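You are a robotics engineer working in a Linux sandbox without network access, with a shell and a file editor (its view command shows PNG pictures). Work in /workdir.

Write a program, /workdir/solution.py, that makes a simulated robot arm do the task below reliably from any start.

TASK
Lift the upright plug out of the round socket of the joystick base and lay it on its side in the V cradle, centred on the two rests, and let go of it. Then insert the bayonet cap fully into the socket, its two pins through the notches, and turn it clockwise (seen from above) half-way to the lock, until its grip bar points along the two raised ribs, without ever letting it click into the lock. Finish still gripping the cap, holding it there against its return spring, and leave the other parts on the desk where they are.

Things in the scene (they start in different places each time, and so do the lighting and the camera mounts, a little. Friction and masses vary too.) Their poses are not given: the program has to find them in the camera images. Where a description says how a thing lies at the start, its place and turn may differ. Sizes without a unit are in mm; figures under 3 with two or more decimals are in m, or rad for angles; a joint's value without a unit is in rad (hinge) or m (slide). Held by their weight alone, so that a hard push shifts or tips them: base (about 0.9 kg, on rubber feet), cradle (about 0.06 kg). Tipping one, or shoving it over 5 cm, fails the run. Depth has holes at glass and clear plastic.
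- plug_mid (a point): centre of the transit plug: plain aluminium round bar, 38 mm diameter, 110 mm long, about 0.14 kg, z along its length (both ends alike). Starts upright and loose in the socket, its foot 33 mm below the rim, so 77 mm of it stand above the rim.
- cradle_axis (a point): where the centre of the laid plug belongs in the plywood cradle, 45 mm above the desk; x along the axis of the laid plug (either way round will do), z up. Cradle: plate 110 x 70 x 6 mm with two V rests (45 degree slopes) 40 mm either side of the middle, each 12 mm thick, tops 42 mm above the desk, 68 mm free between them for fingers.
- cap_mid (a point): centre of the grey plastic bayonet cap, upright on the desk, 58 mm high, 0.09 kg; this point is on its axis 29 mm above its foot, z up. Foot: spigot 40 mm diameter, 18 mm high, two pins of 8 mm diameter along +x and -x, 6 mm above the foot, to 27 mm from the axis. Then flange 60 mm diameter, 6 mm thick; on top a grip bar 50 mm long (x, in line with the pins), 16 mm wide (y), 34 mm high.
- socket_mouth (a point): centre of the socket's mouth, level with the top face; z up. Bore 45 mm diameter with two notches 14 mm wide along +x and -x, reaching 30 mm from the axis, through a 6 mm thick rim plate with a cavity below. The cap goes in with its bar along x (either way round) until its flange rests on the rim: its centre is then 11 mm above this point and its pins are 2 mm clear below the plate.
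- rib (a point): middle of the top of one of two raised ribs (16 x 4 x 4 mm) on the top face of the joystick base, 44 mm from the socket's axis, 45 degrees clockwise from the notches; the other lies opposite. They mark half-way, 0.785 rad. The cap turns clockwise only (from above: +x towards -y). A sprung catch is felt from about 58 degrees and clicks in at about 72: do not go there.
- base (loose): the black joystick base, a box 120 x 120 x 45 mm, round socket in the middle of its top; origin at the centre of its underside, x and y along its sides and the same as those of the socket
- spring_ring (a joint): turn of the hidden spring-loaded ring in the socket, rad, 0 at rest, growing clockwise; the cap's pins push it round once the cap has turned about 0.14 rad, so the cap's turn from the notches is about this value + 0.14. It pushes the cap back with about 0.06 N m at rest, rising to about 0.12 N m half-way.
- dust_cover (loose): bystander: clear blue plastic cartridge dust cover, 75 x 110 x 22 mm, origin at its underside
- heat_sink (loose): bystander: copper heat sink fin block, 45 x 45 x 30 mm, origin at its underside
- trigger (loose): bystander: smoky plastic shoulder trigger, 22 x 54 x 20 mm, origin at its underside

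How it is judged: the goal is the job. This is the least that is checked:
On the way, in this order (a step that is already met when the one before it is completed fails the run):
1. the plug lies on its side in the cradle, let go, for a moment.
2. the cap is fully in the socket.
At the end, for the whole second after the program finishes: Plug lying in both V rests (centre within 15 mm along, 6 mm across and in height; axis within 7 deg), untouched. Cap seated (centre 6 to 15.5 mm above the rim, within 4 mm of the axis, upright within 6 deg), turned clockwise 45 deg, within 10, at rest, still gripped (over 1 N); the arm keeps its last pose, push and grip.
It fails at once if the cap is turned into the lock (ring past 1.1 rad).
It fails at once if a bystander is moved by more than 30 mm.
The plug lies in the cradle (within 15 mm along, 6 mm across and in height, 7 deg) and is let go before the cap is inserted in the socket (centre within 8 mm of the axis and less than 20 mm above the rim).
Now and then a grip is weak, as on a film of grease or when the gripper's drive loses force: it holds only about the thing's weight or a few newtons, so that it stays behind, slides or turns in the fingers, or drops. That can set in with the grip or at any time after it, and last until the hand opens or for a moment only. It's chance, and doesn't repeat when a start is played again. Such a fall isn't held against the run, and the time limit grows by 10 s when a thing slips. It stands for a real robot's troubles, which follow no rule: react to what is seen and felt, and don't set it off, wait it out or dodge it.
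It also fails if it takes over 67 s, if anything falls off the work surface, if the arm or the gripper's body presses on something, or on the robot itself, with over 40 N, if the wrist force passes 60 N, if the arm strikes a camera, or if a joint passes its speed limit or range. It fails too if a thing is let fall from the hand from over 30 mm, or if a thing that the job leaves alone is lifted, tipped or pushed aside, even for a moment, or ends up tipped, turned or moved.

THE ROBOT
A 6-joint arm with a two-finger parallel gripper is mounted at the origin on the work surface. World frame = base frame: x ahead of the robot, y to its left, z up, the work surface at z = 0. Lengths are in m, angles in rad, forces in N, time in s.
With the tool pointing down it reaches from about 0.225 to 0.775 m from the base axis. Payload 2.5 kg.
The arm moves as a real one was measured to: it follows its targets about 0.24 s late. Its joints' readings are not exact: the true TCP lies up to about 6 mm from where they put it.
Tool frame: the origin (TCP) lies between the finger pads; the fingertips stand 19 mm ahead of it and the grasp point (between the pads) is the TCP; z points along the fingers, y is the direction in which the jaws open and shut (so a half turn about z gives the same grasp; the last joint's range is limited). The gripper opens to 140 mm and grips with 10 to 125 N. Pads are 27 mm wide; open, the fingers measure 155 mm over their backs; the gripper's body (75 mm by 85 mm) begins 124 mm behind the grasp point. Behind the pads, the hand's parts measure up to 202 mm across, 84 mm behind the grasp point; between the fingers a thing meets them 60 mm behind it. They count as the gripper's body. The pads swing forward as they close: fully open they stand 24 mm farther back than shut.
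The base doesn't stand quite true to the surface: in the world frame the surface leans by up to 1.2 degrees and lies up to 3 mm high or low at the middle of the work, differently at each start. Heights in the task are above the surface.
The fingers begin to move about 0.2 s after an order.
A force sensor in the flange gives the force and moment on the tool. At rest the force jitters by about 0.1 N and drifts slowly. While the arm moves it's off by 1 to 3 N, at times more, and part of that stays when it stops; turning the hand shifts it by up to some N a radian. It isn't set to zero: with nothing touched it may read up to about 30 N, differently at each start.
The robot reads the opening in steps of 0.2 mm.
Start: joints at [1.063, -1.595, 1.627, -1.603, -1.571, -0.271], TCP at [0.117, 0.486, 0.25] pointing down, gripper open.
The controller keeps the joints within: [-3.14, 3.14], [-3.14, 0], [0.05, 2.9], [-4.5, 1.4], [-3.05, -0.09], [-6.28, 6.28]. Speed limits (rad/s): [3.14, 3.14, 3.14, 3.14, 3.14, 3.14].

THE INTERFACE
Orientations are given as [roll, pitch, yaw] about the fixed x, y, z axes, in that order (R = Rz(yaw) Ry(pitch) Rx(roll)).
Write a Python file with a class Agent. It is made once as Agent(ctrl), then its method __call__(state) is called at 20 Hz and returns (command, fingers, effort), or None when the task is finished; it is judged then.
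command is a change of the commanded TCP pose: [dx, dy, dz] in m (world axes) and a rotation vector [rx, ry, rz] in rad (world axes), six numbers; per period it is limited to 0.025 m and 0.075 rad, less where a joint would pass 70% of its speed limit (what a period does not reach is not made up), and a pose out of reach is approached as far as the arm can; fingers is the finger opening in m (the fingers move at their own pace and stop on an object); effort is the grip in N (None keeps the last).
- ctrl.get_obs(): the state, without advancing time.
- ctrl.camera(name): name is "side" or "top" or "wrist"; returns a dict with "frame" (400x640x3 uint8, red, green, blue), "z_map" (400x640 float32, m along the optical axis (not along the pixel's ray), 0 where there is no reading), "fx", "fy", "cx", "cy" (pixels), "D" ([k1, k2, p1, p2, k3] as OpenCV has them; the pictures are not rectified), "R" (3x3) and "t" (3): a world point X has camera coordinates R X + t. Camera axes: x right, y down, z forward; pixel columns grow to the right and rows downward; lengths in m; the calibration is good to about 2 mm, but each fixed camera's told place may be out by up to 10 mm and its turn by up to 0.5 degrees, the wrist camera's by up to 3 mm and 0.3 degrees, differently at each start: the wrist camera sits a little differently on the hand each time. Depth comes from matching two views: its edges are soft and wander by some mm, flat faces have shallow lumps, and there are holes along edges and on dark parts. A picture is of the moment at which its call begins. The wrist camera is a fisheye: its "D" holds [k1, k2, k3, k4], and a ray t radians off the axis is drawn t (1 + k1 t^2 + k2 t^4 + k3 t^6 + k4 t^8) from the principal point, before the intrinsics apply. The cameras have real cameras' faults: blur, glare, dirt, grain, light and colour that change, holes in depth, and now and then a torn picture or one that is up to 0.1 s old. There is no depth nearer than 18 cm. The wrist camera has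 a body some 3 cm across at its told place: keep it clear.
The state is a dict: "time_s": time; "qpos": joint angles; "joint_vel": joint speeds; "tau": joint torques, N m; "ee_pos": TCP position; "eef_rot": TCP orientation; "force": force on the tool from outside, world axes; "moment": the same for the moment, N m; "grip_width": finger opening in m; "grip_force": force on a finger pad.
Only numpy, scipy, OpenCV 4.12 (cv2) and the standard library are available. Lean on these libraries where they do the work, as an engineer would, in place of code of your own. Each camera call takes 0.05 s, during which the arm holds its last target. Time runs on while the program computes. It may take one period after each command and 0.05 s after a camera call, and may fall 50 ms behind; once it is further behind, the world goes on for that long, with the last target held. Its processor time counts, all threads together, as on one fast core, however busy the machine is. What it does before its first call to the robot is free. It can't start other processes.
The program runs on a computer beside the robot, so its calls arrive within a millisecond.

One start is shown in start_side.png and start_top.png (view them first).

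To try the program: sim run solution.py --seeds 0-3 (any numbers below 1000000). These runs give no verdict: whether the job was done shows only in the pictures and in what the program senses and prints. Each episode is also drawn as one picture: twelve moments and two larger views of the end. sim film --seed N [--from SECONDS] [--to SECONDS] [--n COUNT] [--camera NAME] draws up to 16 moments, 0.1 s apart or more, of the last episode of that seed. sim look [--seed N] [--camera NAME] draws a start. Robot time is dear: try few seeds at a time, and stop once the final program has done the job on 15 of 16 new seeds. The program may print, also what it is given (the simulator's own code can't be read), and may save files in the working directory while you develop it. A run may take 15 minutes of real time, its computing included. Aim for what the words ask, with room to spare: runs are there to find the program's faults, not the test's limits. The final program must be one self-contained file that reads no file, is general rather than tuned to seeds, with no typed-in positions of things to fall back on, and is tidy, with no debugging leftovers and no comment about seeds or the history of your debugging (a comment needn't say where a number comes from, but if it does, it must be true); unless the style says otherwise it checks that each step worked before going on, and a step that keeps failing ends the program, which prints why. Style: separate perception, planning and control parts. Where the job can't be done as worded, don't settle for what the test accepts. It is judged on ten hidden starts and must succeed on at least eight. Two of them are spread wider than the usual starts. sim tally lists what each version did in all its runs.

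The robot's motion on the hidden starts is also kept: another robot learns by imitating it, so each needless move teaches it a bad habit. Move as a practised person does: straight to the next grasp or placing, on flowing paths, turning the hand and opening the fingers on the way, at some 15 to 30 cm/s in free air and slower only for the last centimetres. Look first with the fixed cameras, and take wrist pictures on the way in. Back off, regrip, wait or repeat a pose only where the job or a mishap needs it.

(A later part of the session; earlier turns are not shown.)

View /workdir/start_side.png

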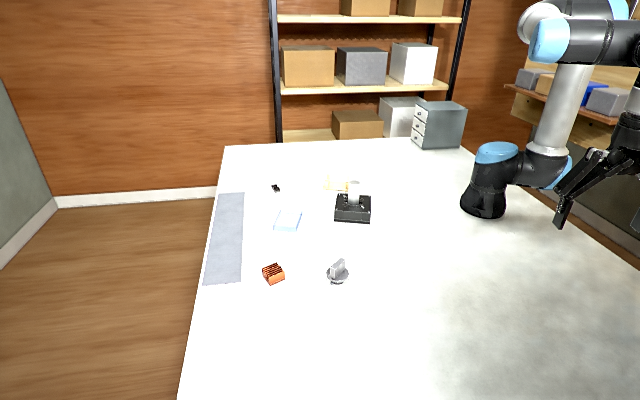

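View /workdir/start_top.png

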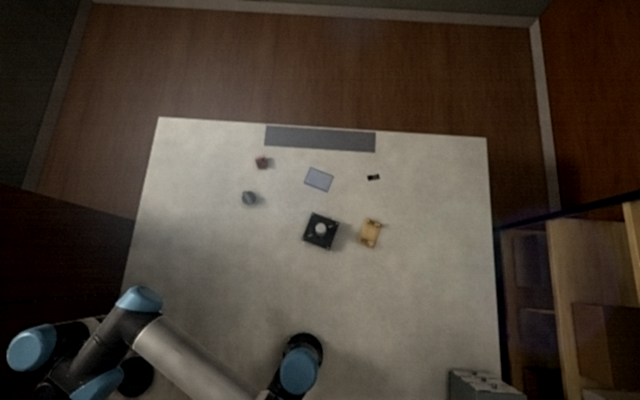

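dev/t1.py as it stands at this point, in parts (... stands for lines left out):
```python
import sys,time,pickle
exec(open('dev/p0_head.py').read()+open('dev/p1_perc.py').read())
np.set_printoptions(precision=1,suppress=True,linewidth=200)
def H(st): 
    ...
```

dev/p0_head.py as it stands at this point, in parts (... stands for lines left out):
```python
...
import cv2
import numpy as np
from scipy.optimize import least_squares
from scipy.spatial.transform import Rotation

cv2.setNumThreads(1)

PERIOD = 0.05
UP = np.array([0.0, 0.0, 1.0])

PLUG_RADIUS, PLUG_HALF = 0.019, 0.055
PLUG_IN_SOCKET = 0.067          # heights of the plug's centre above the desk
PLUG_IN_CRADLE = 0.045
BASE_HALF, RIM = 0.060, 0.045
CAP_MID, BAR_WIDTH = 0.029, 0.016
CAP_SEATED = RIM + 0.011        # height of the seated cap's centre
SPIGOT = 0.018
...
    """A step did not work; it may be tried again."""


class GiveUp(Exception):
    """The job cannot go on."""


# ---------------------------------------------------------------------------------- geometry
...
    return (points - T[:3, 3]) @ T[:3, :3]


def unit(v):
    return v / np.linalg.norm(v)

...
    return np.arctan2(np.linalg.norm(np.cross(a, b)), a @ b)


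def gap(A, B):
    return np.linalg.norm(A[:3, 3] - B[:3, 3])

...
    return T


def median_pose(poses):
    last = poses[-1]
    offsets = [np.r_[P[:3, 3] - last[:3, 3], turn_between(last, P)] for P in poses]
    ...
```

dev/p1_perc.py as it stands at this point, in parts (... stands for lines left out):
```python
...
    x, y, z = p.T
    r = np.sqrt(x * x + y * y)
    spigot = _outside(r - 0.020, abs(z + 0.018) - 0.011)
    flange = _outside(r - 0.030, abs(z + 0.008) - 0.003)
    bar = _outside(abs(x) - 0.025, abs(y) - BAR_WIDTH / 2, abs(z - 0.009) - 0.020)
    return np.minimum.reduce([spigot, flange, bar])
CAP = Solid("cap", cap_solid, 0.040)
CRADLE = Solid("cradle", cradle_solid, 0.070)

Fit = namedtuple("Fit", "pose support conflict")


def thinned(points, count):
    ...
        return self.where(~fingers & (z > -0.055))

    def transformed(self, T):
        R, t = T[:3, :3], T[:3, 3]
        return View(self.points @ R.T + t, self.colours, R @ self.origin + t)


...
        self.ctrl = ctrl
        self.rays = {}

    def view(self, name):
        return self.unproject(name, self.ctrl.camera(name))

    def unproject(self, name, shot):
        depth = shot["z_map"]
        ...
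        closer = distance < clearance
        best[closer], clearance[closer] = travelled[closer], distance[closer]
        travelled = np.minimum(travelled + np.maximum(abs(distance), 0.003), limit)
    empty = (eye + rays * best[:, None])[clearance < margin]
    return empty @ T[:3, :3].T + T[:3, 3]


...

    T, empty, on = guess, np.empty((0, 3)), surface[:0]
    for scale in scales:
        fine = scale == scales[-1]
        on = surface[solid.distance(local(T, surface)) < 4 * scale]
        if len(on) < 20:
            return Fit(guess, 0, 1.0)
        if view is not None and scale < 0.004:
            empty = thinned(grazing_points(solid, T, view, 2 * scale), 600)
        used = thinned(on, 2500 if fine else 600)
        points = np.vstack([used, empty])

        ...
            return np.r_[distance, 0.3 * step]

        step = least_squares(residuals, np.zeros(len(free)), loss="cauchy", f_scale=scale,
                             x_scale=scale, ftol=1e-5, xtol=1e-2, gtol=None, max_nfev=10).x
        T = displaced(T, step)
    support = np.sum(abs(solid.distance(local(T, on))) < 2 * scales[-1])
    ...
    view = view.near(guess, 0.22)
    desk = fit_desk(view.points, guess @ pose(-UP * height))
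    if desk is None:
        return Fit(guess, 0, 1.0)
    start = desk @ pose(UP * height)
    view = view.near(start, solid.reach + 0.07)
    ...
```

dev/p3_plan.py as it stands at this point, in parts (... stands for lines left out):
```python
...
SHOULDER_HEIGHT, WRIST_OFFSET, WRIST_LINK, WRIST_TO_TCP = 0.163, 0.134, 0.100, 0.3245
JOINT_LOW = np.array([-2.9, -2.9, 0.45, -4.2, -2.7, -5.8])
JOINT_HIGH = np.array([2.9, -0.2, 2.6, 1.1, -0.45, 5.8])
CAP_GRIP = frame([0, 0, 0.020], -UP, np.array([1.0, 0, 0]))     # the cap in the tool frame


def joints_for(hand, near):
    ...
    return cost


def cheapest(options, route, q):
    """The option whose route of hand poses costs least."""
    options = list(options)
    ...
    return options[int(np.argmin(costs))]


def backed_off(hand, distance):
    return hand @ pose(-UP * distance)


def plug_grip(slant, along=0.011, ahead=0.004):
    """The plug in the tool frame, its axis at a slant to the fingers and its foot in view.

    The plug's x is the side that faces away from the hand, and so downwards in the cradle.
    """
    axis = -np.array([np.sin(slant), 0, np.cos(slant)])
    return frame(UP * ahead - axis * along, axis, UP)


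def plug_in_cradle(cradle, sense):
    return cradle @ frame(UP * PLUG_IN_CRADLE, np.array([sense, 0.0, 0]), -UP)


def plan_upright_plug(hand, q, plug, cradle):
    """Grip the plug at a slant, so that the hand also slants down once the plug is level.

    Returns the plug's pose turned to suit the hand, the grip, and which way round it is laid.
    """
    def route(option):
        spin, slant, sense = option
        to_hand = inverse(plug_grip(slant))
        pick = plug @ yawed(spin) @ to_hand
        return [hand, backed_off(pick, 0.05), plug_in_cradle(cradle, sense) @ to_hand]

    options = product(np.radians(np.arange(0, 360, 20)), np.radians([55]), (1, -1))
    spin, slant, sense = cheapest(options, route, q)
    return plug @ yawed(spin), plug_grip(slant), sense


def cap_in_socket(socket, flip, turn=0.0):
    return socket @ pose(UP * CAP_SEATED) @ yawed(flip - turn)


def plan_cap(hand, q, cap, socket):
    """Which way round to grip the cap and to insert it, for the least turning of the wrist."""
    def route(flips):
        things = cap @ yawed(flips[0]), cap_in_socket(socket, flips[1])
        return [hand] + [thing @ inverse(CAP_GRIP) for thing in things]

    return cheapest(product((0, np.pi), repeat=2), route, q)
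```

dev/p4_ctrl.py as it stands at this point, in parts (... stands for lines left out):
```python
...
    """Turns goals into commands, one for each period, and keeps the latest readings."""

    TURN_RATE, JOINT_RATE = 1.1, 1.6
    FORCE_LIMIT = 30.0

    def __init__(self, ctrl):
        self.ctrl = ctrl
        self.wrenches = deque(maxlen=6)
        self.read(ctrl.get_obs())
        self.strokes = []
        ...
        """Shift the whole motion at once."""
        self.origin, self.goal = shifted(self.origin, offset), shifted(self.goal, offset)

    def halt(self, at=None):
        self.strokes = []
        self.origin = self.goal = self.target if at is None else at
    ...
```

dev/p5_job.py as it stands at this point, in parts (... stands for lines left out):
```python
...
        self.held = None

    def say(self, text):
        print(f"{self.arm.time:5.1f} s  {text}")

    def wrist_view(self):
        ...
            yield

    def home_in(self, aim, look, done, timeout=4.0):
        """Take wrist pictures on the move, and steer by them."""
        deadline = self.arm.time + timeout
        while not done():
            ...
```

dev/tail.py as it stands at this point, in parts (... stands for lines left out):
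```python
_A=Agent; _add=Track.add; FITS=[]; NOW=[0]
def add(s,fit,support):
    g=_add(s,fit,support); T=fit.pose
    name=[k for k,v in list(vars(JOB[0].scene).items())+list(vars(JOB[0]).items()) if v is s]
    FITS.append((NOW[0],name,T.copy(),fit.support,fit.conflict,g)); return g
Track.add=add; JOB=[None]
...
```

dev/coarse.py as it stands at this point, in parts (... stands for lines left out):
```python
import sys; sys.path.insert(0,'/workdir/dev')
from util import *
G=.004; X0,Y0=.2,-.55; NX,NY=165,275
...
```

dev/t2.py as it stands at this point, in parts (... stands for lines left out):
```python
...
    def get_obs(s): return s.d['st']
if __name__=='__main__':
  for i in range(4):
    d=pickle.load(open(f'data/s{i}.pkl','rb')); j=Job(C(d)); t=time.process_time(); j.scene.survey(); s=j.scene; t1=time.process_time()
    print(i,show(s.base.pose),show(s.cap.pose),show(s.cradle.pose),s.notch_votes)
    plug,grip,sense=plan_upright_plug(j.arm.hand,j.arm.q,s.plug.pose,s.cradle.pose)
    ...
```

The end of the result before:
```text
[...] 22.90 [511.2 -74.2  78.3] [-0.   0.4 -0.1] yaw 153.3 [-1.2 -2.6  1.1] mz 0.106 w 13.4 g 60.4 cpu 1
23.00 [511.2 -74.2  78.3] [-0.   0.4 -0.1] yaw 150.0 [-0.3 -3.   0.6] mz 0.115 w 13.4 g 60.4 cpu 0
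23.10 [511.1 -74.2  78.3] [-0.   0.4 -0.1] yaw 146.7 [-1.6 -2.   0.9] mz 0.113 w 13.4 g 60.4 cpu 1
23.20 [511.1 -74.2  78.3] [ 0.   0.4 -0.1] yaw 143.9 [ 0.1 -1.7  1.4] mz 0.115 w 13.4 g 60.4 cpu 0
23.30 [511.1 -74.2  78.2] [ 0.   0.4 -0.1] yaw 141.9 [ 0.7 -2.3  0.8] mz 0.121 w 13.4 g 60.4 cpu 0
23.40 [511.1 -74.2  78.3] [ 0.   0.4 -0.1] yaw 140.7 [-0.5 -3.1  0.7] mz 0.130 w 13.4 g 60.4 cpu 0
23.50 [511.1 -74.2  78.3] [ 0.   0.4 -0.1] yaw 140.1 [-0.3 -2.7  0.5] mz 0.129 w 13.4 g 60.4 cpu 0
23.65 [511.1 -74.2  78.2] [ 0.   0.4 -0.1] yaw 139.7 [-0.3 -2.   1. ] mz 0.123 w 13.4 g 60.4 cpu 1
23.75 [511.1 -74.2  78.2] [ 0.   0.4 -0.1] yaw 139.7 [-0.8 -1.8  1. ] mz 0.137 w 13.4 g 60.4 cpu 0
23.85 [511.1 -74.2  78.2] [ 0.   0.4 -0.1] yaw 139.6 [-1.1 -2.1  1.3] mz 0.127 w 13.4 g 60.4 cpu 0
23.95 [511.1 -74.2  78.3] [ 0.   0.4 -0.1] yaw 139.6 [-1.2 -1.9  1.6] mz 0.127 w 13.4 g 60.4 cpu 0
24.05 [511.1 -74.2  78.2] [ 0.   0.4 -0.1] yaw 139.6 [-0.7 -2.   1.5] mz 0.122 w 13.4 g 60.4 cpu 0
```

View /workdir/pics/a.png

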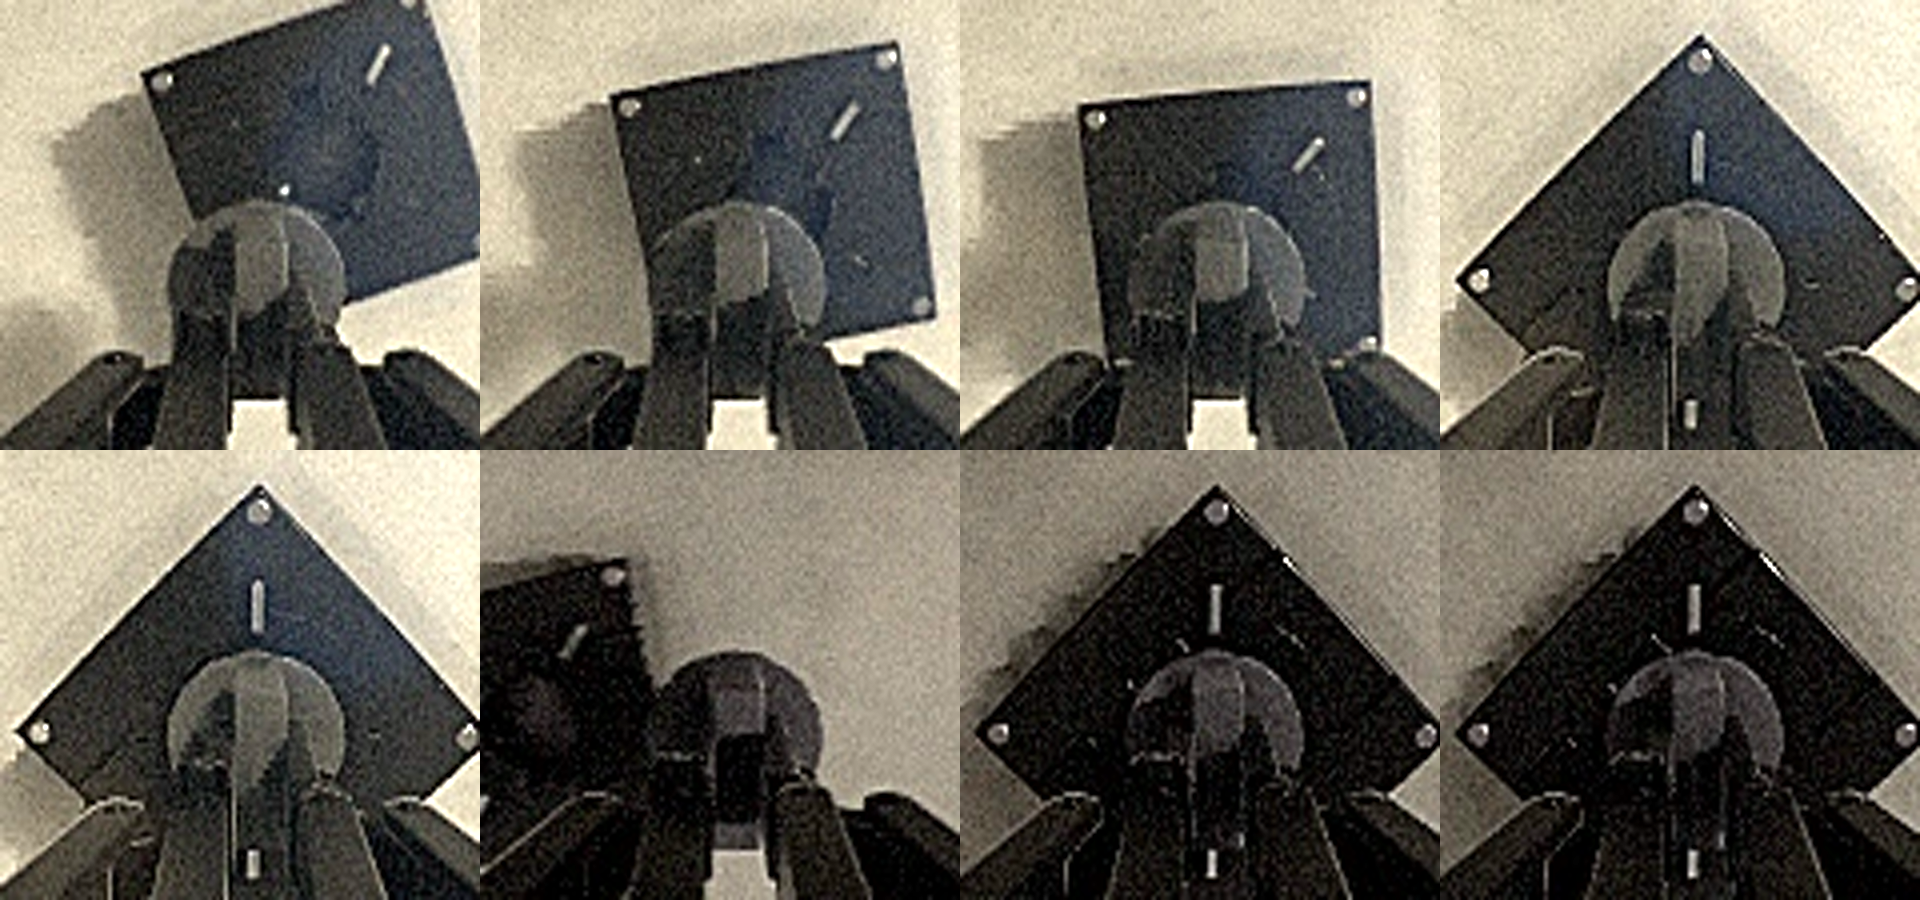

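```bash
cd /workdir; python3 - <<'E'
s=open('dev/p0_head.py').read()
s=s.replace('''class GiveUp(Exception):
    """The job cannot go on."""
''','''class GiveUp(Exception):
    """A step keeps failing, so the job ends."""
''').replace("from scipy.spatial.transform","from scipy.spatial import cKDTree\nfrom scipy.spatial.transform")
s=s.replace("UP = np.array([0.0, 0.0, 1.0])","X, Y, UP = np.eye(3)")
s=s.replace("CAP_MID, BAR_WIDTH = 0.029, 0.016","CAP_MID, BAR_WIDTH, FLANGE_RADIUS = 0.029, 0.016, 0.030")
a=s.index("def median_pose"); b=s.index("def moved")
med=s[a:b]; s=s[:a]+s[b:]+med
s=s.replace('''def unit(v):''','''def placed(T, points):
    return points @ T[:3, :3].T + T[:3, 3]


def unit(v):''').replace('''def gap(A, B):''','''def tilt(A, B):
    return angle_between(A[:3, 2], B[:3, 2])


def gap(A, B):''')
open('dev/p0_head.py','w').write(s)

s=open('dev/p1_perc.py').read()
s=s.replace("r - 0.030, abs","r - FLANGE_RADIUS, abs")
s=s.replace('''        R, t = T[:3, :3], T[:3, 3]
        return View(self.points @ R.T + t, self.colours, R @ self.origin + t)''','''        return View(placed(T, self.points), self.colours, placed(T, self.origin))''')
s=s.replace('''    empty = (eye + rays * best[:, None])[clearance < margin]
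    return empty @ T[:3, :3].T + T[:3, 3]''','''    return placed(T, (eye + rays * best[:, None])[clearance < margin])''')
s=s.replace("np.array([1.0, 0, 0])","X")
s=s.replace('''    def view(self, name):
        return self.unproject(name, self.ctrl.camera(name))

    def unproject(self, name, shot):
''','''    def view(self, name):
        shot = self.ctrl.camera(name)
''')
s=s.replace('''Fit = namedtuple("Fit", "pose support conflict")
''','''# support counts the points on the solid; conflict is the rays through it, as a share of that.
Fit = namedtuple("Fit", "pose support conflict")
ANY_MOTION = (0, 1, 2, 3, 4, 5)
''')
s=s.replace('''        fine = scale == scales[-1]
''','').replace("thinned(on, 2500 if fine else 600)","thinned(on, 2500 if scale < 0.002 else 600)")
s=s.replace("return Fit(guess, 0, 1.0)\n        if view","return Fit(guess, 0, 1.0)\n        if view")
s=s.replace('''                             x_scale=scale, ftol=1e-5, xtol=1e-2, gtol=None, max_nfev=10).x''','''                             x_scale=scale, ftol=1e-4, xtol=1e-2, gtol=None, max_nfev=10).x''')
s+='''def fit_best(solid, guesses, surface, view, free):
    """Fit from many guesses, and keep the fit that explains the picture best."""
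    few = thinned(surface, 150)
    rough = [fit_solid(solid, guess, few, None, free, (0.010, 0.004)).pose for guess in guesses]
    rough.sort(key=lambda T: np.minimum(abs(solid.distance(local(T, few))), 0.004).sum())
    fits = [fit_solid(solid, T, surface, view, free, (0.003, 0.0015)) for T in rough[:8]]
    return max(fits, key=lambda fit: fit.support * (1 - 3 * fit.conflict))


def resting_guesses(solid, desk, points):
    """Ways in which a fallen solid may stand or lie under the points seen of it."""
    middle = points.mean(axis=0) - 0.012 * desk[:3, 2]
    if solid is PLUG:
        angles = [(0, 0, 0)] + [(heading, 90, 0) for heading in range(0, 180, 30)]
    else:
        angles = list(product([0], [0], (0, 45, 90, 135)))
        angles += product(range(0, 360, 45), (55, 120), (0, 60, 120))
    turns = Rotation.from_euler("ZYZ", angles, degrees=True).as_rotvec()
    return [pose(middle, turn) for turn in turns]


def densest(points, radius):
    """The one of the points that has most neighbours, and how many."""
    counts = cKDTree(points).query_ball_point(points, radius, return_length=True)
    return points[counts.argmax()], counts.max()


'''
open('dev/p1_perc.py','w').write(s)

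s=open('dev/p2_scene.py').read()
a=s.index("        half = int(solid.reach"); b=s.index("            match = (2")
s=s[:a]+'''        best = None
        for degrees, shape in RELIEFS[solid]:
'''+s[b:]
s=s.replace("def take(self, solid, height, symmetry):","def take(self, solid, height=0.0):")
s=s.replace('''def notch_evidence''','''def reliefs(solid, height, symmetry):
    """How a standing solid shows in a height map, for each turn in degrees."""
    half = 2 * int(solid.reach / HeightMap.CELL) + 4
    across = np.arange(-half, half + 1) * HeightMap.CELL / 2
    grid = np.stack(np.meshgrid(across, across, np.arange(0, 0.06, 0.003), indexing="ij"), -1)
    inside = solid.distance(grid.reshape(-1, 3) - UP * height).reshape(grid.shape[:3]) < 5e-4
    relief = cv2.GaussianBlur((inside * grid[..., 2]).max(2).astype(np.float32), (0, 0), 1.8)
    turns = {d: cv2.getRotationMatrix2D((half, half), d, 1) for d in range(0, symmetry, 10)}
    return [(d, cv2.warpAffine(relief, M, relief.shape)[::2, ::2].copy()) for d, M in turns.items()]


RELIEFS = {BASE: reliefs(BASE, 0, 90), CAP: reliefs(CAP, CAP_MID, 180),
           CRADLE: reliefs(CRADLE, 0, 180)}


def notch_evidence''')
s=s[:s.index("class Track")]+'''class Track:
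    """A pose, as the median of its latest measurements."""

    def __init__(self, guess, memory=5):
        self.pose = guess
        self.history = deque(maxlen=memory)
        self.sightings = self.misses = 0

    def remember(self, T):
        self.history.append(T)
        self.pose = median_pose(self.history)

    def add(self, fit, support):
        """Take in a fit if it rests on enough points and agrees with the picture."""
        good = fit.support >= support and fit.conflict < 0.15
        if good:
            self.remember(fit.pose)
        self.sightings += good
        self.misses = 0 if good else self.misses + 1
        return good


class Scene:
    """Where the things are, from the fixed cameras first and from the wrist camera later."""

    WORK_AREA = pose([0.53, 0, 0])
    FIXED_SCALES = (0.008, 0.005, 0.003)

    def __init__(self, ctrl):
        self.cameras = Cameras(ctrl)
        self.things = {}
        self.registration = {}
        self.desk = self.cap_home = self.surveyed_base = None
        self.clutter = np.empty((0, 3))
        self.notch_votes = 0.0

    def pose(self, solid):
        return self.things[solid].pose

    def expect(self, solid, T, memory=5):
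        """Start measuring a thing afresh."""
        self.things[solid] = Track(T, memory)

    def socket(self):
        """The base's frame, turned so that x runs through the notches."""
        return self.pose(BASE) @ yawed(0 if self.notch_votes > 0 else np.pi / 2)

    def survey(self):
        """Find everything with the fixed cameras, brought into line by the base they both see."""
        views, bases, desks = {}, {}, {}
        for name in ("top", "side"):
            view = self.cameras.view(name).near(self.WORK_AREA, 0.6)
            desk = fit_desk(view.near(self.WORK_AREA, 0.35).points, np.eye(4))
            if desk is None:
                continue
            guess, score = HeightMap(local(desk, view.points)).take(BASE)
            fit = fit_standing(BASE, desk @ guess, view, 0, 0.008, self.FIXED_SCALES)
            if score > 0.4 and fit.support > 150:
                views[name], bases[name], desks[name] = view, fit.pose, desk
        if not views:
            raise Mishap("the base is not seen")
        first = next(iter(views))
        base, self.desk = bases[first], desks[first]
        self.registration = {name: self.alignment(bases[name], base) for name in views}
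        views = [view.transformed(self.registration[name]) for name, view in views.items()]
        points = np.vstack([view.points for view in views])
        heights = HeightMap(local(self.desk, points))
        heights.take(BASE)
        for solid, height in ((CAP, CAP_MID), (CRADLE, 0)):
            guess, score = heights.take(solid, height)
            if score < 0.35:
                raise Mishap(f"the {solid.name} is not seen")
            guess = self.desk @ guess
            fit = fit_standing(solid, guess, views[0], height, 0.008, self.FIXED_SCALES)
            self.expect(solid, fit.pose if fit.support > 80 else guess)
        self.expect(BASE, base)
        self.expect(PLUG, base @ pose(UP * PLUG_IN_SOCKET))
        self.surveyed_base, self.cap_home = base, self.pose(CAP)
        self.notch_votes = sum(notch_evidence(base, view) for view in views)
        self.clutter = self.unexplained(points)

    @staticmethod
    def alignment(seen, true):
        """The shift and tilt, without a turn about the vertical, from one pose to another."""
        lean = pose(rotvec=np.cross(seen[:3, 2], true[:3, 2]))
        return pose(true[:3, 3]) @ lean @ pose(-seen[:3, 3])

    def realign(self):
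        """Correct the survey by where the wrist camera has found the base."""
        correction = self.alignment(self.surveyed_base, self.pose(BASE))
        self.surveyed_base = self.pose(BASE)
        self.registration = {name: correction @ T for name, T in self.registration.items()}
        self.desk, self.cap_home = correction @ self.desk, correction @ self.cap_home
        self.clutter = placed(correction, self.clutter)
        for solid in (CAP, CRADLE):
            self.expect(solid, correction @ self.pose(solid))

    def height(self, T):
        return local(self.desk, T[:3, 3])[2]

    def distance(self, points, but=None):
        """How far each point is from the known things, leaving one of them out."""
        distances = [solid.distance(local(track.pose, points))
                     for solid, track in self.things.items() if solid is not but]
        if len(self.clutter):
            distances.append(cKDTree(self.clutter).query(points, distance_upper_bound=0.05)[0])
        return np.min(distances, axis=0)

    def room(self, points, but):
        """The least distance of the points from the desk and the other things."""
        return min(local(self.desk, points)[:, 2].min(), self.distance(points, but).min())

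    def unexplained(self, points, but=None):
        """Points of whatever lies on the desk beside the known things, evenly spaced."""
        x, y, z = local(self.desk, points).T
        points = points[(z > 0.013) & (z < 0.125) & (x > 0.1) & (np.hypot(x, y) > 0.2)]
        points = points[np.unique(np.round(points / 0.005), axis=0, return_index=True)[1]]
        points = points[self.distance(points, but) > 0.012]
        return points[cKDTree(points).query_ball_point(points, 0.011, return_length=True) >= 5]

    def surface(self, solid, T, view, radius):
        """The points around a pose that belong to neither the desk nor another thing."""
        desk = fit_desk(view.near(T, 0.25).points, shifted(T @ pose(), -T[:3, 3]) @ pose())
        return desk

    def see_base(self, view):
        fit = fit_standing(BASE, self.pose(BASE), view)
        if self.things[BASE].add(fit, 400):
            self.notch_votes += notch_evidence(fit.pose, view)

    def see_plug_in_socket(self, view):
        self.see_base(view)
        base, plug = self.pose(BASE), self.things[PLUG]
        if not plug.sightings:
            plug.pose = self.alignment(plug.pose, base @ pose(UP * PLUG_IN_SOCKET)) @ plug.pose
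        plug.add(fit_standing(PLUG, plug.pose, view, PLUG_IN_SOCKET, RIM + 0.007), 150)

    def see_cradle(self, view):
        cradle = self.things[CRADLE]
        fit = fit_standing(CRADLE, cradle.pose, view)
        if not cradle.add(fit, 300):
            # Hidden behind the plug, it still stands on the desk that is seen around it.
            cradle.remember(cradle.pose @ pose(UP * local(cradle.pose, fit.pose[:3, 3])[2]))

    def see_standing_cap(self, view):
        self.things[CAP].add(fit_standing(CAP, self.pose(CAP), view, CAP_MID), 250)

    def see_loose(self, solid, view):
        """Measure the plug or the cap in any attitude. Returns whether it was as expected."""
        track = self.things[solid]
        view = view.near(track.pose, 0.2)
        surface = self.surface(solid, track.pose, view, solid.reach + 0.015)
        free = ANY_MOTION[:5] if solid is PLUG else ANY_MOTION
        fit = fit_solid(solid, track.pose, surface, view, free, (0.005, 0.003, 0.0015))
        return track.add(fit, max(250, 0.7 * len(surface)))

    def see_held(self, solid, held, free, hand, view):
        """Measure a thing in the tool frame, and return the view of all else."""
        surface = local(hand, self.surface(solid, hand, view, solid.reach + 0.035))
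        close = view.near(hand, 0.3).transformed(inverse(hand))
        enough = max(120, 0.7 * len(surface))
        fit = fit_solid(solid, held.pose, surface, close, free, (0.005, 0.003, 0.0015))
        if len(surface) > enough and (fit.support < enough or fit.conflict > 0.05):
            pivoted = [pose(rotvec=Y * angle) @ held.pose for angle in np.arange(-1.2, 1.3, 0.6)]
            fit = fit_best(solid, pivoted, surface, close, free)
        held.add(fit, enough)
        self.expect(solid, hand @ held.pose)
        return view.without(solid, hand @ held.pose)

    def spot(self, solid, wrist_view):
        """Roughly where a lost thing is, from all the cameras, or None."""
        views = [self.cameras.view(name).transformed(T) for name, T in self.registration.items()]
        points = np.vstack([view.near(self.WORK_AREA, 0.7).points for view in views + [wrist_view]])
        points = self.unexplained(points, solid)
        if len(points):
            place, count = densest(points, 0.04)
            if count > 30:
                return place
        return None

    def recognise(self, solid, place, view):
        """Find the pose of a fallen thing near a place. Returns whether it was found."""
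        view = view.near(pose(place), 0.25)
        surface = self.surface(solid, pose(place), view, 0.10)
        if len(surface) < 200:
            return False
        middle, _ = densest(thinned(surface, 500), solid.reach)
        surface = surface[np.linalg.norm(surface - middle, axis=1) < 1.6 * solid.reach]
        fit = fit_best(solid, resting_guesses(solid, self.desk, surface), surface, view, ANY_MOTION)
        if fit.support < 0.7 * len(surface) or fit.conflict > 0.1:
            return False
        self.expect(solid, fit.pose)
        return True


'''
s=s.replace('''        desk = fit_desk(view.near(T, 0.25).points, shifted(T @ pose(), -T[:3, 3]) @ pose())
        return desk
''','''        under = self.desk @ pose(local(self.desk, T[:3, 3]) * (X + Y))
        desk = fit_desk(view.near(under, 0.25).points, under)
        points = view.near(T, radius).points
        points = points[local(under if desk is None else desk, points)[:, 2] > 0.005]
        return points[self.distance(points, solid) > 0.004]
''')
open('dev/p2_scene.py','w').write(s)

s=open('dev/p3_plan.py').read()
s=s.replace("CAP_GRIP = frame([0, 0, 0.020], -UP, np.array([1.0, 0, 0]))     # the cap in the tool frame\n",'''STEEPEST = np.radians(67)       # how far the hand may lean from pointing down
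STANDOFF = 0.09

# pose: the thing in the tool frame; free: how it can slip (see fit_solid).
Grip = namedtuple("Grip", "pose width effort free")
# turn: a symmetry of the thing that suits the hand; place: where it goes, in its seat's frame.
Plan = namedtuple("Plan", "turn grip opening place")

SLIDE_AND_PIVOT = (0, 1, 2, 4)
BAR_GRIP = Grip(frame(UP * 0.020, -UP, X), BAR_WIDTH, 60, SLIDE_AND_PIVOT)
''')
s=s[:s.index("def cheapest")]+'''def backed_off(hand, distance):
    return hand @ pose(-UP * distance)


def hand_outline(grip, opening):
    """Points on the fingers, both open and closed, on the gripper's body and on its camera."""
    fingers = [(x, side * y, z)
               for side, x, z in product((1, -1), (-PAD_HALF, 0, PAD_HALF),
                                         (FINGERTIP, 0.01, 0, -0.015, -0.03, -0.05))
               for y in (grip.width / 2, opening / 2, opening / 2 + 0.008 + (FINGERTIP - z) / 5)]
    knuckles = product((-0.02, 0.02), np.linspace(-0.09, 0.09, 7), [-0.084])
    body = product((-0.04, 0.04), (-0.043, 0, 0.043), (-0.124, -0.16, -0.2))
    camera = product([0.085], (-0.02, 0.02), (-0.19, -0.22))
    return np.array([*fingers, *knuckles, *body, *camera])


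def hand_room(scene, solid, hand, outline):
    """How near the hand comes to anything but the thing it handles; negative if it leans too far."""
    if angle_between(-hand[:3, 2], UP) > STEEPEST:
        return -1.0
    return scene.room(placed(hand, outline), solid)


def choose(plans, scene, solid, seat, hand, q):
    """Of the plans that leave the hand room, the one with least joint travel.

    Each plan comes with a charge that says how much less it is liked.
    """
    best, best_cost, outlines = None, np.inf, {}
    for plan, charge in plans:
        to_hand = inverse(plan.grip.pose)
        pick = scene.pose(solid) @ plan.turn @ to_hand
        if angle_between(-pick[:3, 2], UP) > STEEPEST:
            continue
        cost = charge + route_cost([hand, backed_off(pick, 0.05), seat @ plan.place @ to_hand], q)
        if cost >= best_cost:
            continue
        key = plan.grip.width, plan.opening
        if key not in outlines:
            outlines[key] = hand_outline(plan.grip, plan.opening)
        room = hand_room(scene, solid, pick, outlines[key])
        cost += 500 * max(0, 0.006 - room)
        if room > 0.001 and cost < best_cost:
            best, best_cost = plan, cost
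    if best is None:
        raise Mishap(f"there is no way to grip the {solid.name}")
    return best


def slanted(slant, along, ahead):
    """A round thing in the tool frame, its axis at a slant to the fingers and its foot in view.

    Its x is the side that faces away from the hand. The pads hold it a distance along from its
    centre, and its axis passes a distance ahead of the TCP.
    """
    axis = -np.array([np.sin(slant), 0, np.cos(slant)])
    return frame(UP * ahead - axis * along, axis, UP)


def plug_plans(plug):
    """An upright plug is gripped at a slant, so that the hand slants down too once it is level."""
    if abs(plug[2, 2]) > 0.7:
        ends = [np.eye(4) if plug[2, 2] > 0 else pose(rotvec=X * np.pi)]
        holds = [(55, 0.011, 0.004, 0), (45, 0.011, 0.004, 1)]
        spins, openings = range(0, 360, 20), [0.08]
    else:
        axes = plug[:3, 2], -plug[:3, 2]
        ends = [inverse(plug) @ frame(plug[:3, 3], axis, -UP) for axis in axes]
        holds = [(90, 0, 0.006, 0), (90, 0.012, 0.006, 0.5), (65, 0.008, 0.009, 0.5)]
        spins, openings = (0, -20, 20), [0.07, 0.05]
    for (slant, along, ahead, charge), opening in product(holds, openings):
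        grip = Grip(slanted(np.radians(slant), along, ahead), 2 * PLUG_RADIUS, 40, SLIDE_AND_PIVOT)
        for end, spin, sense in product(ends, np.radians(spins), (1, -1)):
            laid = frame(UP * PLUG_IN_CRADLE, sense * X, -UP)
            yield Plan(end @ yawed(spin), grip, opening, laid), charge + (opening < 0.06)


def cap_plans():
    """Either way round on the bar, and either way round into the notches."""
    for opening, flip, way in product((0.06, 0.034), (0, np.pi), (0, np.pi)):
        yield Plan(yawed(flip), BAR_GRIP, opening, pose(UP * CAP_SEATED, UP * way)), opening < 0.05


def tipped_cap_plans(cap):
    """Across the flange with level jaws, to stand the cap up again."""
    level = inverse(frame(cap[:3, 3], cap[:3, 2], -UP)) @ cap
    for slant, flip, opening in product(np.radians([30, 45, 60]), (0, np.pi), (0.09, 0.074)):
        held = yawed(flip) @ slanted(slant, -0.008, 0.008) @ level
        grip = Grip(held, 2 * FLANGE_RADIUS, 60, ANY_MOTION)
        for spin in np.radians(range(0, 360, 30)):
            yield Plan(np.eye(4), grip, opening, yawed(spin)), opening < 0.08


def plug_shift(scene, plan, held):
    """The least shift along the cradle that keeps the fingers off the rests, or None."""
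    outline = hand_outline(plan.grip, 0.055)
    for shift in (0, 0.004, -0.004, 0.008, -0.008):
        hand = scene.pose(CRADLE) @ pose(X * shift) @ plan.place @ inverse(held)
        if hand_room(scene, PLUG, hand, outline) > 0.002:
            return shift
    return None


def easiest_spin(seat, held, hand, q):
    """The turn about its axis with which a held thing is most easily stood on a seat."""
    turns = [yawed(spin) for spin in np.radians(range(0, 360, 15))]
    costs = [route_cost([hand, seat @ turn @ inverse(held)], q) for turn in turns]
    if not np.isfinite(min(costs)):
        raise Mishap("there is no way to put it down")
    return turns[int(np.argmin(costs))]


def lookout(place, hand):
    """A hand pose from which the wrist camera looks down on a place, clear of the fingers."""
    T = frame(place * (X + Y) + UP * 0.16, -UP, np.cross(hand[:3, 1], -UP))
    return T @ pose(-X * 0.04)


'''
open('dev/p3_plan.py','w').write(s)

s=open('dev/p4_ctrl.py').read()
s=s.replace("    FORCE_LIMIT = 30.0\n","")
s=s.replace('''    def halt(self, at=None):''','''    def relieve(self, free):
        """Give way a little to any force beyond a light touch."""
        force = (self.wrench - free)[:3]
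        self.nudge(6e-6 * np.clip(force - np.clip(force, -2.5, 2.5), -10, 10))

    def halt(self, at=None):''')
s=s.replace("deque(maxlen=6)","deque(maxlen=7)")
open('dev/p4_ctrl.py','w').write(s)
E
cat > dev/p5_job.py <<'E'
# --------------------------------------------------------------------------------------- job
# Steps are generators: each yield lets one period pass.

class Job:
    TRAVEL, LIFT, APPROACH = 0.28, 0.20, 0.15
    CARRY_HEIGHT = 0.078        # of a carried thing's lowest point
    TOUCH, BUMP = 3.5, 35.0     # forces
    TRIES = 5

    def __init__(self, ctrl):
        self.ctrl, self.arm, self.scene = ctrl, Arm(ctrl), Scene(ctrl)
        self.solid = self.grip = self.held = None       # what is in the hand, and how
        self.undisturbed = {PLUG, CAP}
        self.seated_hand = None

    def say(self, text):
        print(f"{self.arm.time:5.1f} s  {text}")

    def run(self):
        yield from self.persist("survey the desk", self.survey, lambda: self.pause(0.1))
        yield from self.persist("lay the plug", self.lay_plug, lambda: self.recover(PLUG))
        yield from self.persist("insert the cap", self.insert_cap, lambda: self.recover(CAP))
        yield from self.persist("turn the cap", self.turn_cap, self.regrip_seated_cap)

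    def persist(self, name, step, recover):
        for attempt in range(self.TRIES):
            try:
                if attempt:
                    yield from recover()
                yield from step()
                return
            except Mishap as mishap:
                self.say(f"trying to {name}: {mishap}")
                self.arm.halt()
        raise GiveUp(f"could not {name} in {self.TRIES} tries")

    def alarm(self):
        """What has gone wrong in this period, whatever the step, or None."""
        arm = self.arm
        if self.held and arm.width < 0.5 * self.grip.width:
            self.held = None
            return Mishap(f"the {self.solid.name} has slipped out of the fingers")
        if arm.time_left and np.linalg.norm((arm.wrench - arm.steady_wrench())[:3]) > self.BUMP:
            arm.halt(arm.hand)
            return Mishap("the hand has bumped into something")
        return None

    # ---- the steps

    def survey(self):
        self.scene.survey()
        yield

    def lay_plug(self):
        arm, scene = self.arm, self.scene
        if self.plug_is_laid():
            return
        plan = choose(plug_plans(scene.pose(PLUG)), scene, PLUG, scene.pose(CRADLE), arm.goal, arm.q)
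        if PLUG in self.undisturbed:
            yield from self.reach(PLUG, plan, scene.see_plug_in_socket)
            scene.realign()
        else:
            yield from self.reach(PLUG, plan, lambda view: scene.see_loose(PLUG, view), gently=True)
        yield from self.close(PLUG, plan.grip)
        yield from self.lift()

        def laid():
            shift = plug_shift(scene, plan, self.held.pose)
            if shift is None:
                raise Mishap("the plug has slipped too far in the fingers")
            return scene.pose(CRADLE) @ pose(X * shift) @ plan.place

        yield from self.carry(laid, scene.see_cradle, hover=0.06, stop=0.006)
        yield from self.press([0, 0.003, 0.014], [0.015, 0.008, 0.008])
        yield from self.release(0.058)
        scene.expect(PLUG, laid_at := scene.pose(PLUG))
        for _ in range(3):
            if scene.see_loose(PLUG, self.wrist_view()) and self.plug_is_laid():
                self.say("the plug lies in the cradle")
                return
            yield
        raise Mishap("the plug does not lie right in the cradle")

    def plug_is_laid(self):
        plug = inverse(self.scene.pose(CRADLE)) @ self.scene.pose(PLUG)
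        along, across, above = abs(plug[:3, 3] - UP * PLUG_IN_CRADLE)
        return (along < 0.011 and across < 0.008 and above < 0.005
                and abs(plug[1, 2]) < 0.12 and abs(plug[2, 2]) < 0.06)

    def insert_cap(self):
        arm, scene = self.arm, self.scene
        if tilt(scene.pose(CAP), scene.desk) > np.radians(45):
            yield from self.stand_cap_up()
        plan = choose(cap_plans(), scene, CAP, scene.socket(), arm.goal, arm.q)
        if CAP in self.undisturbed:
            yield from self.reach(CAP, plan, scene.see_standing_cap)
        else:
            yield from self.reach(CAP, plan, lambda view: scene.see_loose(CAP, view), gently=True)
        yield from self.close(CAP, plan.grip)
        yield from self.lift()

        def on_rim(offset=np.zeros(3)):
            if gap(self.held.pose, plan.grip.pose) > 0.014 or tilt(self.held.pose, plan.grip.pose) > 0.2:
                raise Mishap("the cap has slipped too far in the fingers")
            return scene.socket() @ pose(offset + UP * SPIGOT) @ plan.place

        scene.expect(BASE, scene.pose(BASE), 7)
        yield from self.carry(on_rim, scene.see_base, hover=0.035, stop=0.005, seat=BASE)
        ring = [0.0025 * yawed(angle)[:3, 0] for angle in np.arange(6) * np.pi / 3]
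        for offset in [np.zeros(3)] + ring + [None]:
            if (yield from self.seat_cap()):
                self.say("the cap is seated")
                return
            if offset is None:
                raise Mishap("the cap does not go in")
            self.say("the cap has met the rim")
            rise = max(0, local(arm.hand @ self.held.pose, on_rim()[:3, 3])[2]) + 0.004
            arm.move(shifted(arm.goal, self.up() * rise), 0.05, 0.15)
            yield from self.until(lambda: arm.arrived(0.002))
            yield from self.lower(lambda: on_rim(offset), scene.see_base, 0.005, BASE)

    def seat_cap(self):
        """Push the cap down from just above the rim. Returns whether its flange is on the rim."""
        arm, scene = self.arm, self.scene
        touched = yield from self.press([0.002, 0.004, 0.008, 0.010, 0.018, 0.021, 0.026],
                                        [0.020, 0.011, 0.011, 0.020, 0.020, 0.006, 0.006])
        yield from self.measure_held()
        cap = inverse(scene.socket()) @ arm.hand @ self.held.pose
        seated = abs(cap[2, 3] - CAP_SEATED) < 0.0025 and tilt(cap, np.eye(4)) < 0.07
        if seated:
            self.seated_hand = arm.goal
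        return seated

    def turn_cap(self):
        """Turn about the cap's own axis until its bar points along the ribs, and check it."""
        arm, scene = self.arm, self.scene
        axis = self.held.pose.copy()
        axis[1, 3] = 0      # the jaws centre the bar more exactly than the camera sees it
        width, free = arm.width, self.free_wrench
        arm.move(arm.goal @ axis @ yawed(-HALF_WAY - self.cap_turn(arm.goal)) @ inverse(axis),
                 0.05, 0.4, 0.65)
        deadline = arm.time + 4
        while not arm.arrived(0.001):
            if arm.time > deadline or abs((arm.wrench - free)[3:] @ self.up()) > 0.8:
                raise Mishap("the cap does not turn freely")
            arm.relieve(free)
            yield
        yield from self.measure_held()
        if arm.width > width + 0.001 or arm.squeeze < 0.3 * self.grip.effort:
            raise Mishap("the grip has given way to the spring")
        cap = inverse(scene.socket()) @ arm.hand @ self.held.pose
        if np.linalg.norm(cap[:3, 3] - UP * CAP_SEATED) > 0.005:
            raise Mishap("the cap has left its seat")
        torque = (arm.steady_wrench() - free)[3:] @ self.up()
        self.say(f"holding the cap {-np.degrees(self.cap_turn(arm.hand)):.1f} degrees clockwise, "
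                 f"{1000 * (cap[2, 3] - RIM):.1f} mm above the rim, against {torque:.2f} N m")

    def cap_turn(self, hand):
        """The bar's angle from the notches, anticlockwise, if the hand is at the given pose."""
        bar = (inverse(self.scene.socket()) @ hand @ self.held.pose)[:2, 0]
        return (np.arctan2(bar[1], bar[0]) + np.pi / 2) % np.pi - np.pi / 2

    # ---- recovery

    def recover(self, solid):
        """Put down what is badly held, then find the thing again."""
        if self.held:
            yield from self.put_back()
        yield from self.find(solid)

    def put_back(self):
        """Stand the held thing where it started."""
        arm, scene = self.arm, self.scene
        if self.solid is PLUG:
            seat, look, depth = (lambda: scene.pose(BASE) @ pose(UP * (RIM + PLUG_HALF))), scene.see_base, 0.033
        else:
            seat, look, depth = (lambda: scene.cap_home), (lambda view: None), 0.0
        yield from self.lift(share=1)
        yield from self.measure_held()
        spin = easiest_spin(seat(), self.held.pose, arm.goal, arm.q)
        yield from self.carry(lambda: seat() @ spin, look, hover=0.08 - depth, stop=0.01)
        yield from self.press([0, depth + 0.004, depth + 0.018], [0.018, 0.018, 0.01])
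        yield from self.release(self.grip.width + 0.025)

    def find(self, solid):
        arm, scene = self.arm, self.scene
        self.undisturbed.discard(solid)
        arm.opening = 0.09
        rise = (0.16 if solid is PLUG else 0.13) - scene.height(arm.goal)
        arm.move(shifted(arm.goal, self.up() * max(rise, 0)), self.LIFT)
        yield from self.until(lambda: arm.arrived(0.005))
        for attempt in range(5):
            if attempt:
                place = scene.spot(solid, self.wrist_view())
                if place is None:
                    yield
                    continue
                arm.move(lookout(place, arm.goal), self.TRAVEL)
                yield from self.until(lambda: arm.arrived(0.003))
                if not scene.recognise(solid, place, self.wrist_view()):
                    continue
            if (yield from self.lies_still(solid)):
                self.say(f"found the {solid.name} again")
                return
        raise Mishap(f"the {solid.name} is not found")

    def lies_still(self, solid):
        """Whether two wrist pictures show the thing at the same pose."""
        poses = []
        for _ in range(3):
            self.scene.expect(solid, self.scene.pose(solid))
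            if self.scene.see_loose(solid, self.wrist_view()):
                poses.append(self.scene.pose(solid))
            yield
            if len(poses) > 1 and gap(*poses[-2:]) < 0.002:
                return True
        return False

    def stand_cap_up(self):
        arm, scene = self.arm, self.scene
        plan = choose(tipped_cap_plans(scene.pose(CAP)), scene, CAP, scene.cap_home, arm.goal, arm.q)
        yield from self.reach(CAP, plan, lambda view: scene.see_loose(CAP, view), gently=True)
        yield from self.close(CAP, plan.grip)
        yield from self.recover(CAP)

    def regrip_seated_cap(self):
        """Let the spring back, take a fresh grip on the bar and seat the cap again."""
        arm = self.arm
        arm.move(self.seated_hand, 0.05, 0.3, 0.65)
        yield from self.until(lambda: arm.arrived(0.002))
        self.held, arm.opening = None, 0.034
        yield from self.until(lambda: arm.width > 0.028)
        arm.move(shifted(arm.goal, self.up() * (CAP_SEATED + BAR_GRIP.pose[2, 3]
                                                - local(self.scene.socket(), arm.goal[:3, 3])[2])), 0.05)
        yield from self.close(CAP, BAR_GRIP)
        yield from self.measure_held()

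    # ---- moves

    def up(self):
        return self.scene.pose(BASE)[:3, 2]

    def wrist_view(self):
        self.arm.read(self.ctrl.get_obs())
        return self.scene.cameras.view("wrist").without_hand(self.arm.hand, self.arm.width)

    def see_held(self):
        """Take a wrist picture, measure the held thing in it, and return the view of all else."""
        view = self.wrist_view()
        view = self.scene.see_held(self.solid, self.held, self.grip.free, self.arm.hand, view)
        if self.held.misses > 5:
            self.held.misses = 0
            raise Mishap(f"the {self.solid.name} is not seen in the fingers")
        return view

    def measure_held(self):
        self.held = Track(self.held.pose)
        while self.held.sightings < 2:
            self.see_held()
            yield

    def until(self, done, timeout=8.0):
        deadline = self.arm.time + timeout
        while not done():
            if self.arm.time > deadline:
                raise Mishap("the arm or the fingers do not get there")
            yield

    def pause(self, seconds):
        for _ in range(round(seconds / PERIOD)):
            yield

    def home_in(self, look, aim, done):
        """Take wrist pictures on the move, and steer by them."""
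        deadline = self.arm.time + 4
        while not done():
            if self.arm.time > deadline:
                raise Mishap("the wrist camera does not find what it looks for")
            look()
            self.arm.steer(aim())
            yield from self.pause(2 * PERIOD)

    def reach(self, solid, plan, see, gently=False):
        """Bring the open fingers around a thing, in one sweep that ends along the fingers."""
        arm, scene = self.arm, self.scene
        scene.expect(solid, scene.pose(solid) @ plan.turn)
        track, was_undisturbed = scene.things[solid], solid in self.undisturbed
        self.undisturbed.discard(solid)

        def look():
            see(self.wrist_view())

        def aim(standoff):
            return backed_off(track.pose @ inverse(plan.grip.pose), standoff)

        arm.opening = plan.opening
        travel = arm.move(aim(STANDOFF), self.TRAVEL, 0.5)
        yield from self.until(lambda: travel.time_left < 0.65)
        yield from self.home_in(look, lambda: aim(STANDOFF),
                                lambda: travel.time_left < (0.05 if gently else 0.45))
        short = 0.04 if gently else 0.0
        approach = arm.move(aim(short), self.APPROACH)
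        yield from self.home_in(look, lambda: aim(short),
                                lambda: approach.time_left < 0.35 and track.sightings >= 3)
        if gently:
            yield from self.until(lambda: arm.arrived(0.004))
            if (yield from self.press([0, short], [0.025, 0.025], arm.goal[:3, 2])):
                raise Mishap(f"something is in the way of the {solid.name}")

    def close(self, solid, grip):
        """Close the fingers, and again if the pads do not press as they should."""
        arm = self.arm
        yield from self.until(lambda: arm.arrived(0.005))
        for _ in range(3):
            arm.opening, arm.effort = 0.0, grip.effort
            deadline = arm.time + 0.9
            yield from self.until(lambda: arm.squeeze > 0.6 * grip.effort or arm.time > deadline)
            if abs(arm.width - grip.width) > 0.006:
                raise Mishap(f"the fingers have missed the {solid.name}")
            if arm.squeeze > 0.6 * grip.effort:
                self.solid, self.grip, self.held = solid, grip, Track(grip.pose, 3 if solid is PLUG else 5)
                return
            self.say("the grip is weak")
            arm.opening = grip.width + 0.015
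            yield from self.until(lambda: arm.width > grip.width + 0.01)
        raise Mishap("the grip stays weak")

    def lift(self, share=0.6):
        """Raise the held thing; returns while still rising, once it is free to move sideways."""
        arm = self.arm
        rise = self.CARRY_HEIGHT + self.solid.reach - self.scene.height(arm.goal @ self.held.pose)
        stroke = arm.move(shifted(arm.goal, self.up() * max(rise, 0)), self.LIFT)
        yield from self.until(lambda: stroke.share >= share - 1e-6)

    def above(self, target, height):
        """The hand pose that holds the thing at a height above its target."""
        return shifted(target @ inverse(self.held.pose), self.up() * height)

    def carry(self, target, see, hover, stop, seat=None):
        """Carry the held thing over its target and down to just above it."""
        travel = self.arm.move(self.above(target(), hover), self.TRAVEL)
        yield from self.until(lambda: travel.time_left < (0.35 if seat else 0.7))
        yield from self.home_in(lambda: see(self.see_held()), lambda: self.above(target(), hover),
                                lambda: travel.time_left < 0.35)
        yield from self.lower(target, see, stop, seat)

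    def lower(self, target, see, stop, seat):
        """Go down to just above the target, having seen the held thing and its seat enough."""
        arm = self.arm
        tracks = [self.held] + ([self.scene.things[seat]] if seat else [])
        wanted = [track.sightings + 4 for track in tracks]
        stroke = arm.move(self.above(target(), stop), 0.07 if seat else 0.11, 0.35)
        yield from self.home_in(
            lambda: see(self.see_held()), lambda: self.above(target(), stop),
            lambda: stroke.time_left < 0.15 and all(t.sightings >= n for t, n in zip(tracks, wanted)))
        yield from self.until(lambda: arm.arrived(0.005))

    def press(self, distances, speeds, direction=None):
        """Creep on, at the speed given for each distance, until something pushes back.

        Returns whether it did.
        """
        arm = self.arm
        direction = -self.up() if direction is None else direction
        self.free_wrench = free = arm.steady_wrench()
        travelled, deadline = 0.0, arm.time + 6
        while arm.time < deadline and not (travelled >= distances[-1] and arm.arrived(0.0008)):
            if (free - arm.wrench)[:3] @ direction > self.TOUCH:
                lag = direction @ (arm.goal - arm.hand)[:3, 3]
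                arm.halt(shifted(arm.goal, -direction * lag))
                return True
            step = min(np.interp(travelled, distances, speeds) * PERIOD, distances[-1] - travelled)
            travelled += step
            arm.nudge(direction * step)
            arm.relieve(free)
            yield
        return False

    def release(self, opening):
        """Let go and rise; returns while still rising, once the fingers are clear."""
        arm = self.arm
        self.scene.expect(self.solid, arm.hand @ self.held.pose)
        self.held, arm.opening = None, opening
        yield from self.until(lambda: arm.width > self.grip.width + 0.004)
        stroke = arm.move(shifted(arm.goal, self.up() * 0.075), self.LIFT)
        yield from self.until(lambda: stroke.share > 0.5)


class Agent:
    def __init__(self, ctrl):
        self.job = Job(ctrl)
        self.steps = self.job.run()

    def __call__(self, state):
        job = self.job
        job.arm.read(state)
        alarm = job.alarm()
        try:
            if alarm:
                self.steps.throw(alarm)
            else:
                next(self.steps)
        except StopIteration:
            return None
        except GiveUp as reason:
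            job.say(f"stopping: {reason}")
            return None
        return job.arm.command()
E
python3 - <<'E'
s=open('/workdir/dev/tail.py').read()
s=s.replace("name=[k for k,v in list(vars(JOB[0].scene).items())+list(vars(JOB[0]).items()) if v is s]","name=[k.name for k,v in JOB[0].scene.things.items() if v is s] or ['held']")
open('/workdir/dev/tail.py','w').write(s)
E
sh dev/build.sh
cat > dev/t2.py <<'E'
import sys,time,pickle; sys.path.insert(0,'/workdir/dev')
from lg import *
class C:
    def __init__(s,d): s.d=d
    def camera(s,n): return s.d[n]
    def get_obs(s): return s.d['st']
import cProfile,pstats
pr=cProfile.Profile()
for i in range(4):
    d=pickle.load(open(f'data/s{i}.pkl','rb')); j=Job(C(d)); t=time.process_time(); pr.enable(); j.scene.survey(); s=j.scene; t1=time.process_time()
    print(i,show(s.pose(BASE)),show(s.pose(CAP)),show(s.pose(CRADLE)),s.notch_votes,len(s.clutter),s.clutter.std(0)*1000)
    plan=choose(plug_plans(s.pose(PLUG)),s,PLUG,s.pose(CRADLE),j.arm.goal,j.arm.q); pr.disable()
    print(t1-t,time.process_time()-t1,show(s.pose(PLUG)@plan.turn@inverse(plan.grip.pose)),plug_shift(s,plan,plan.grip.pose),hand_room(s,PLUG,s.pose(CRADLE)@plan.place@inverse(plan.grip.pose),hand_outline(plan.grip,.055)))
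pstats.Stats(pr).sort_stats('tottime').print_stats(6)
E
OPENBLAS_NUM_THREADS=1 python3 dev/t2.py
```

```text
0 [548.4 -67.1   5.6   0.   -0.7  66.9] [629.3 330.9  38.9   0.   -0.8 156.5] [ 484.  -243.8    3.1    0.1   -0.6   15.3] -1.469165148229113 193 [20.5 73.9  5.5]
0.6081119770000001 0.1141228299999999 [548.6 -64.8  86.   -2.6 -46.4  87. ] 0 0.009732613510274012
1 [540.6 159.8  -4.    1.1  -0.2  17.1] [524.3 328.   26.8   1.1  -0.2  33.1] [ 510.6 -234.9   -5.5    1.    -0.5   12.1] 1.3042067911076416 197 [16.9 19.7  6.9]
0.7433345490000001 0.10406122399999984 [541.7 162.8  76.3   5.2 -46.4  98.6] 0 0.009732613510274025
2 [509.9   5.7   6.4  -0.3  -0.7  72.4] [ 562.8 -228.8   32.4   -0.5   -0.9   70.1] [460.5 305.4  10.6  -0.5  -1.    0. ] -2.3169890296423663 190 [15.3 15.   4.7]
0.5768969240000001 0.10047719399999977 [509.4   8.   86.8   2.1 -46.5  91.9] 0 0.00973261351027397
3 [511.8 -82.2   0.   -1.1   0.    4.7] [513.3 280.7  29.2  -1.1   0.2 125.5] [ 563.  -306.3    1.    -1.     0.    -3.3] 2.0024388962113036 229 [24.3 14.8  4.9]
0.5969554339999998 0.09723529300000022 [510.5 -78.9  80.3  -3.7 -46.7  83.1] 0 0.009732613510273984
         574507 function calls (574160 primitive calls) in 2.946 seconds

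   Ordered by: internal time
   List reduced from 384 to 6 due to restriction <6>

   ncalls  tottime  percall  cumtime  percall filename:lineno(function)
      504    1.596    0.003    1.596    0.003 {filter2D}
        8    0.135    0.017    0.135    0.017 {undistortPoints}
        8    0.076    0.010    0.266    0.033 /workdir/solution.py:200(view)
       48    0.057    0.001    0.057    0.001 {method 'searchsorted' of 'numpy.ndarray' objects}
     1424    0.053    0.000    0.214    0.000 /workdir/solution.py:617(joints_for)
```

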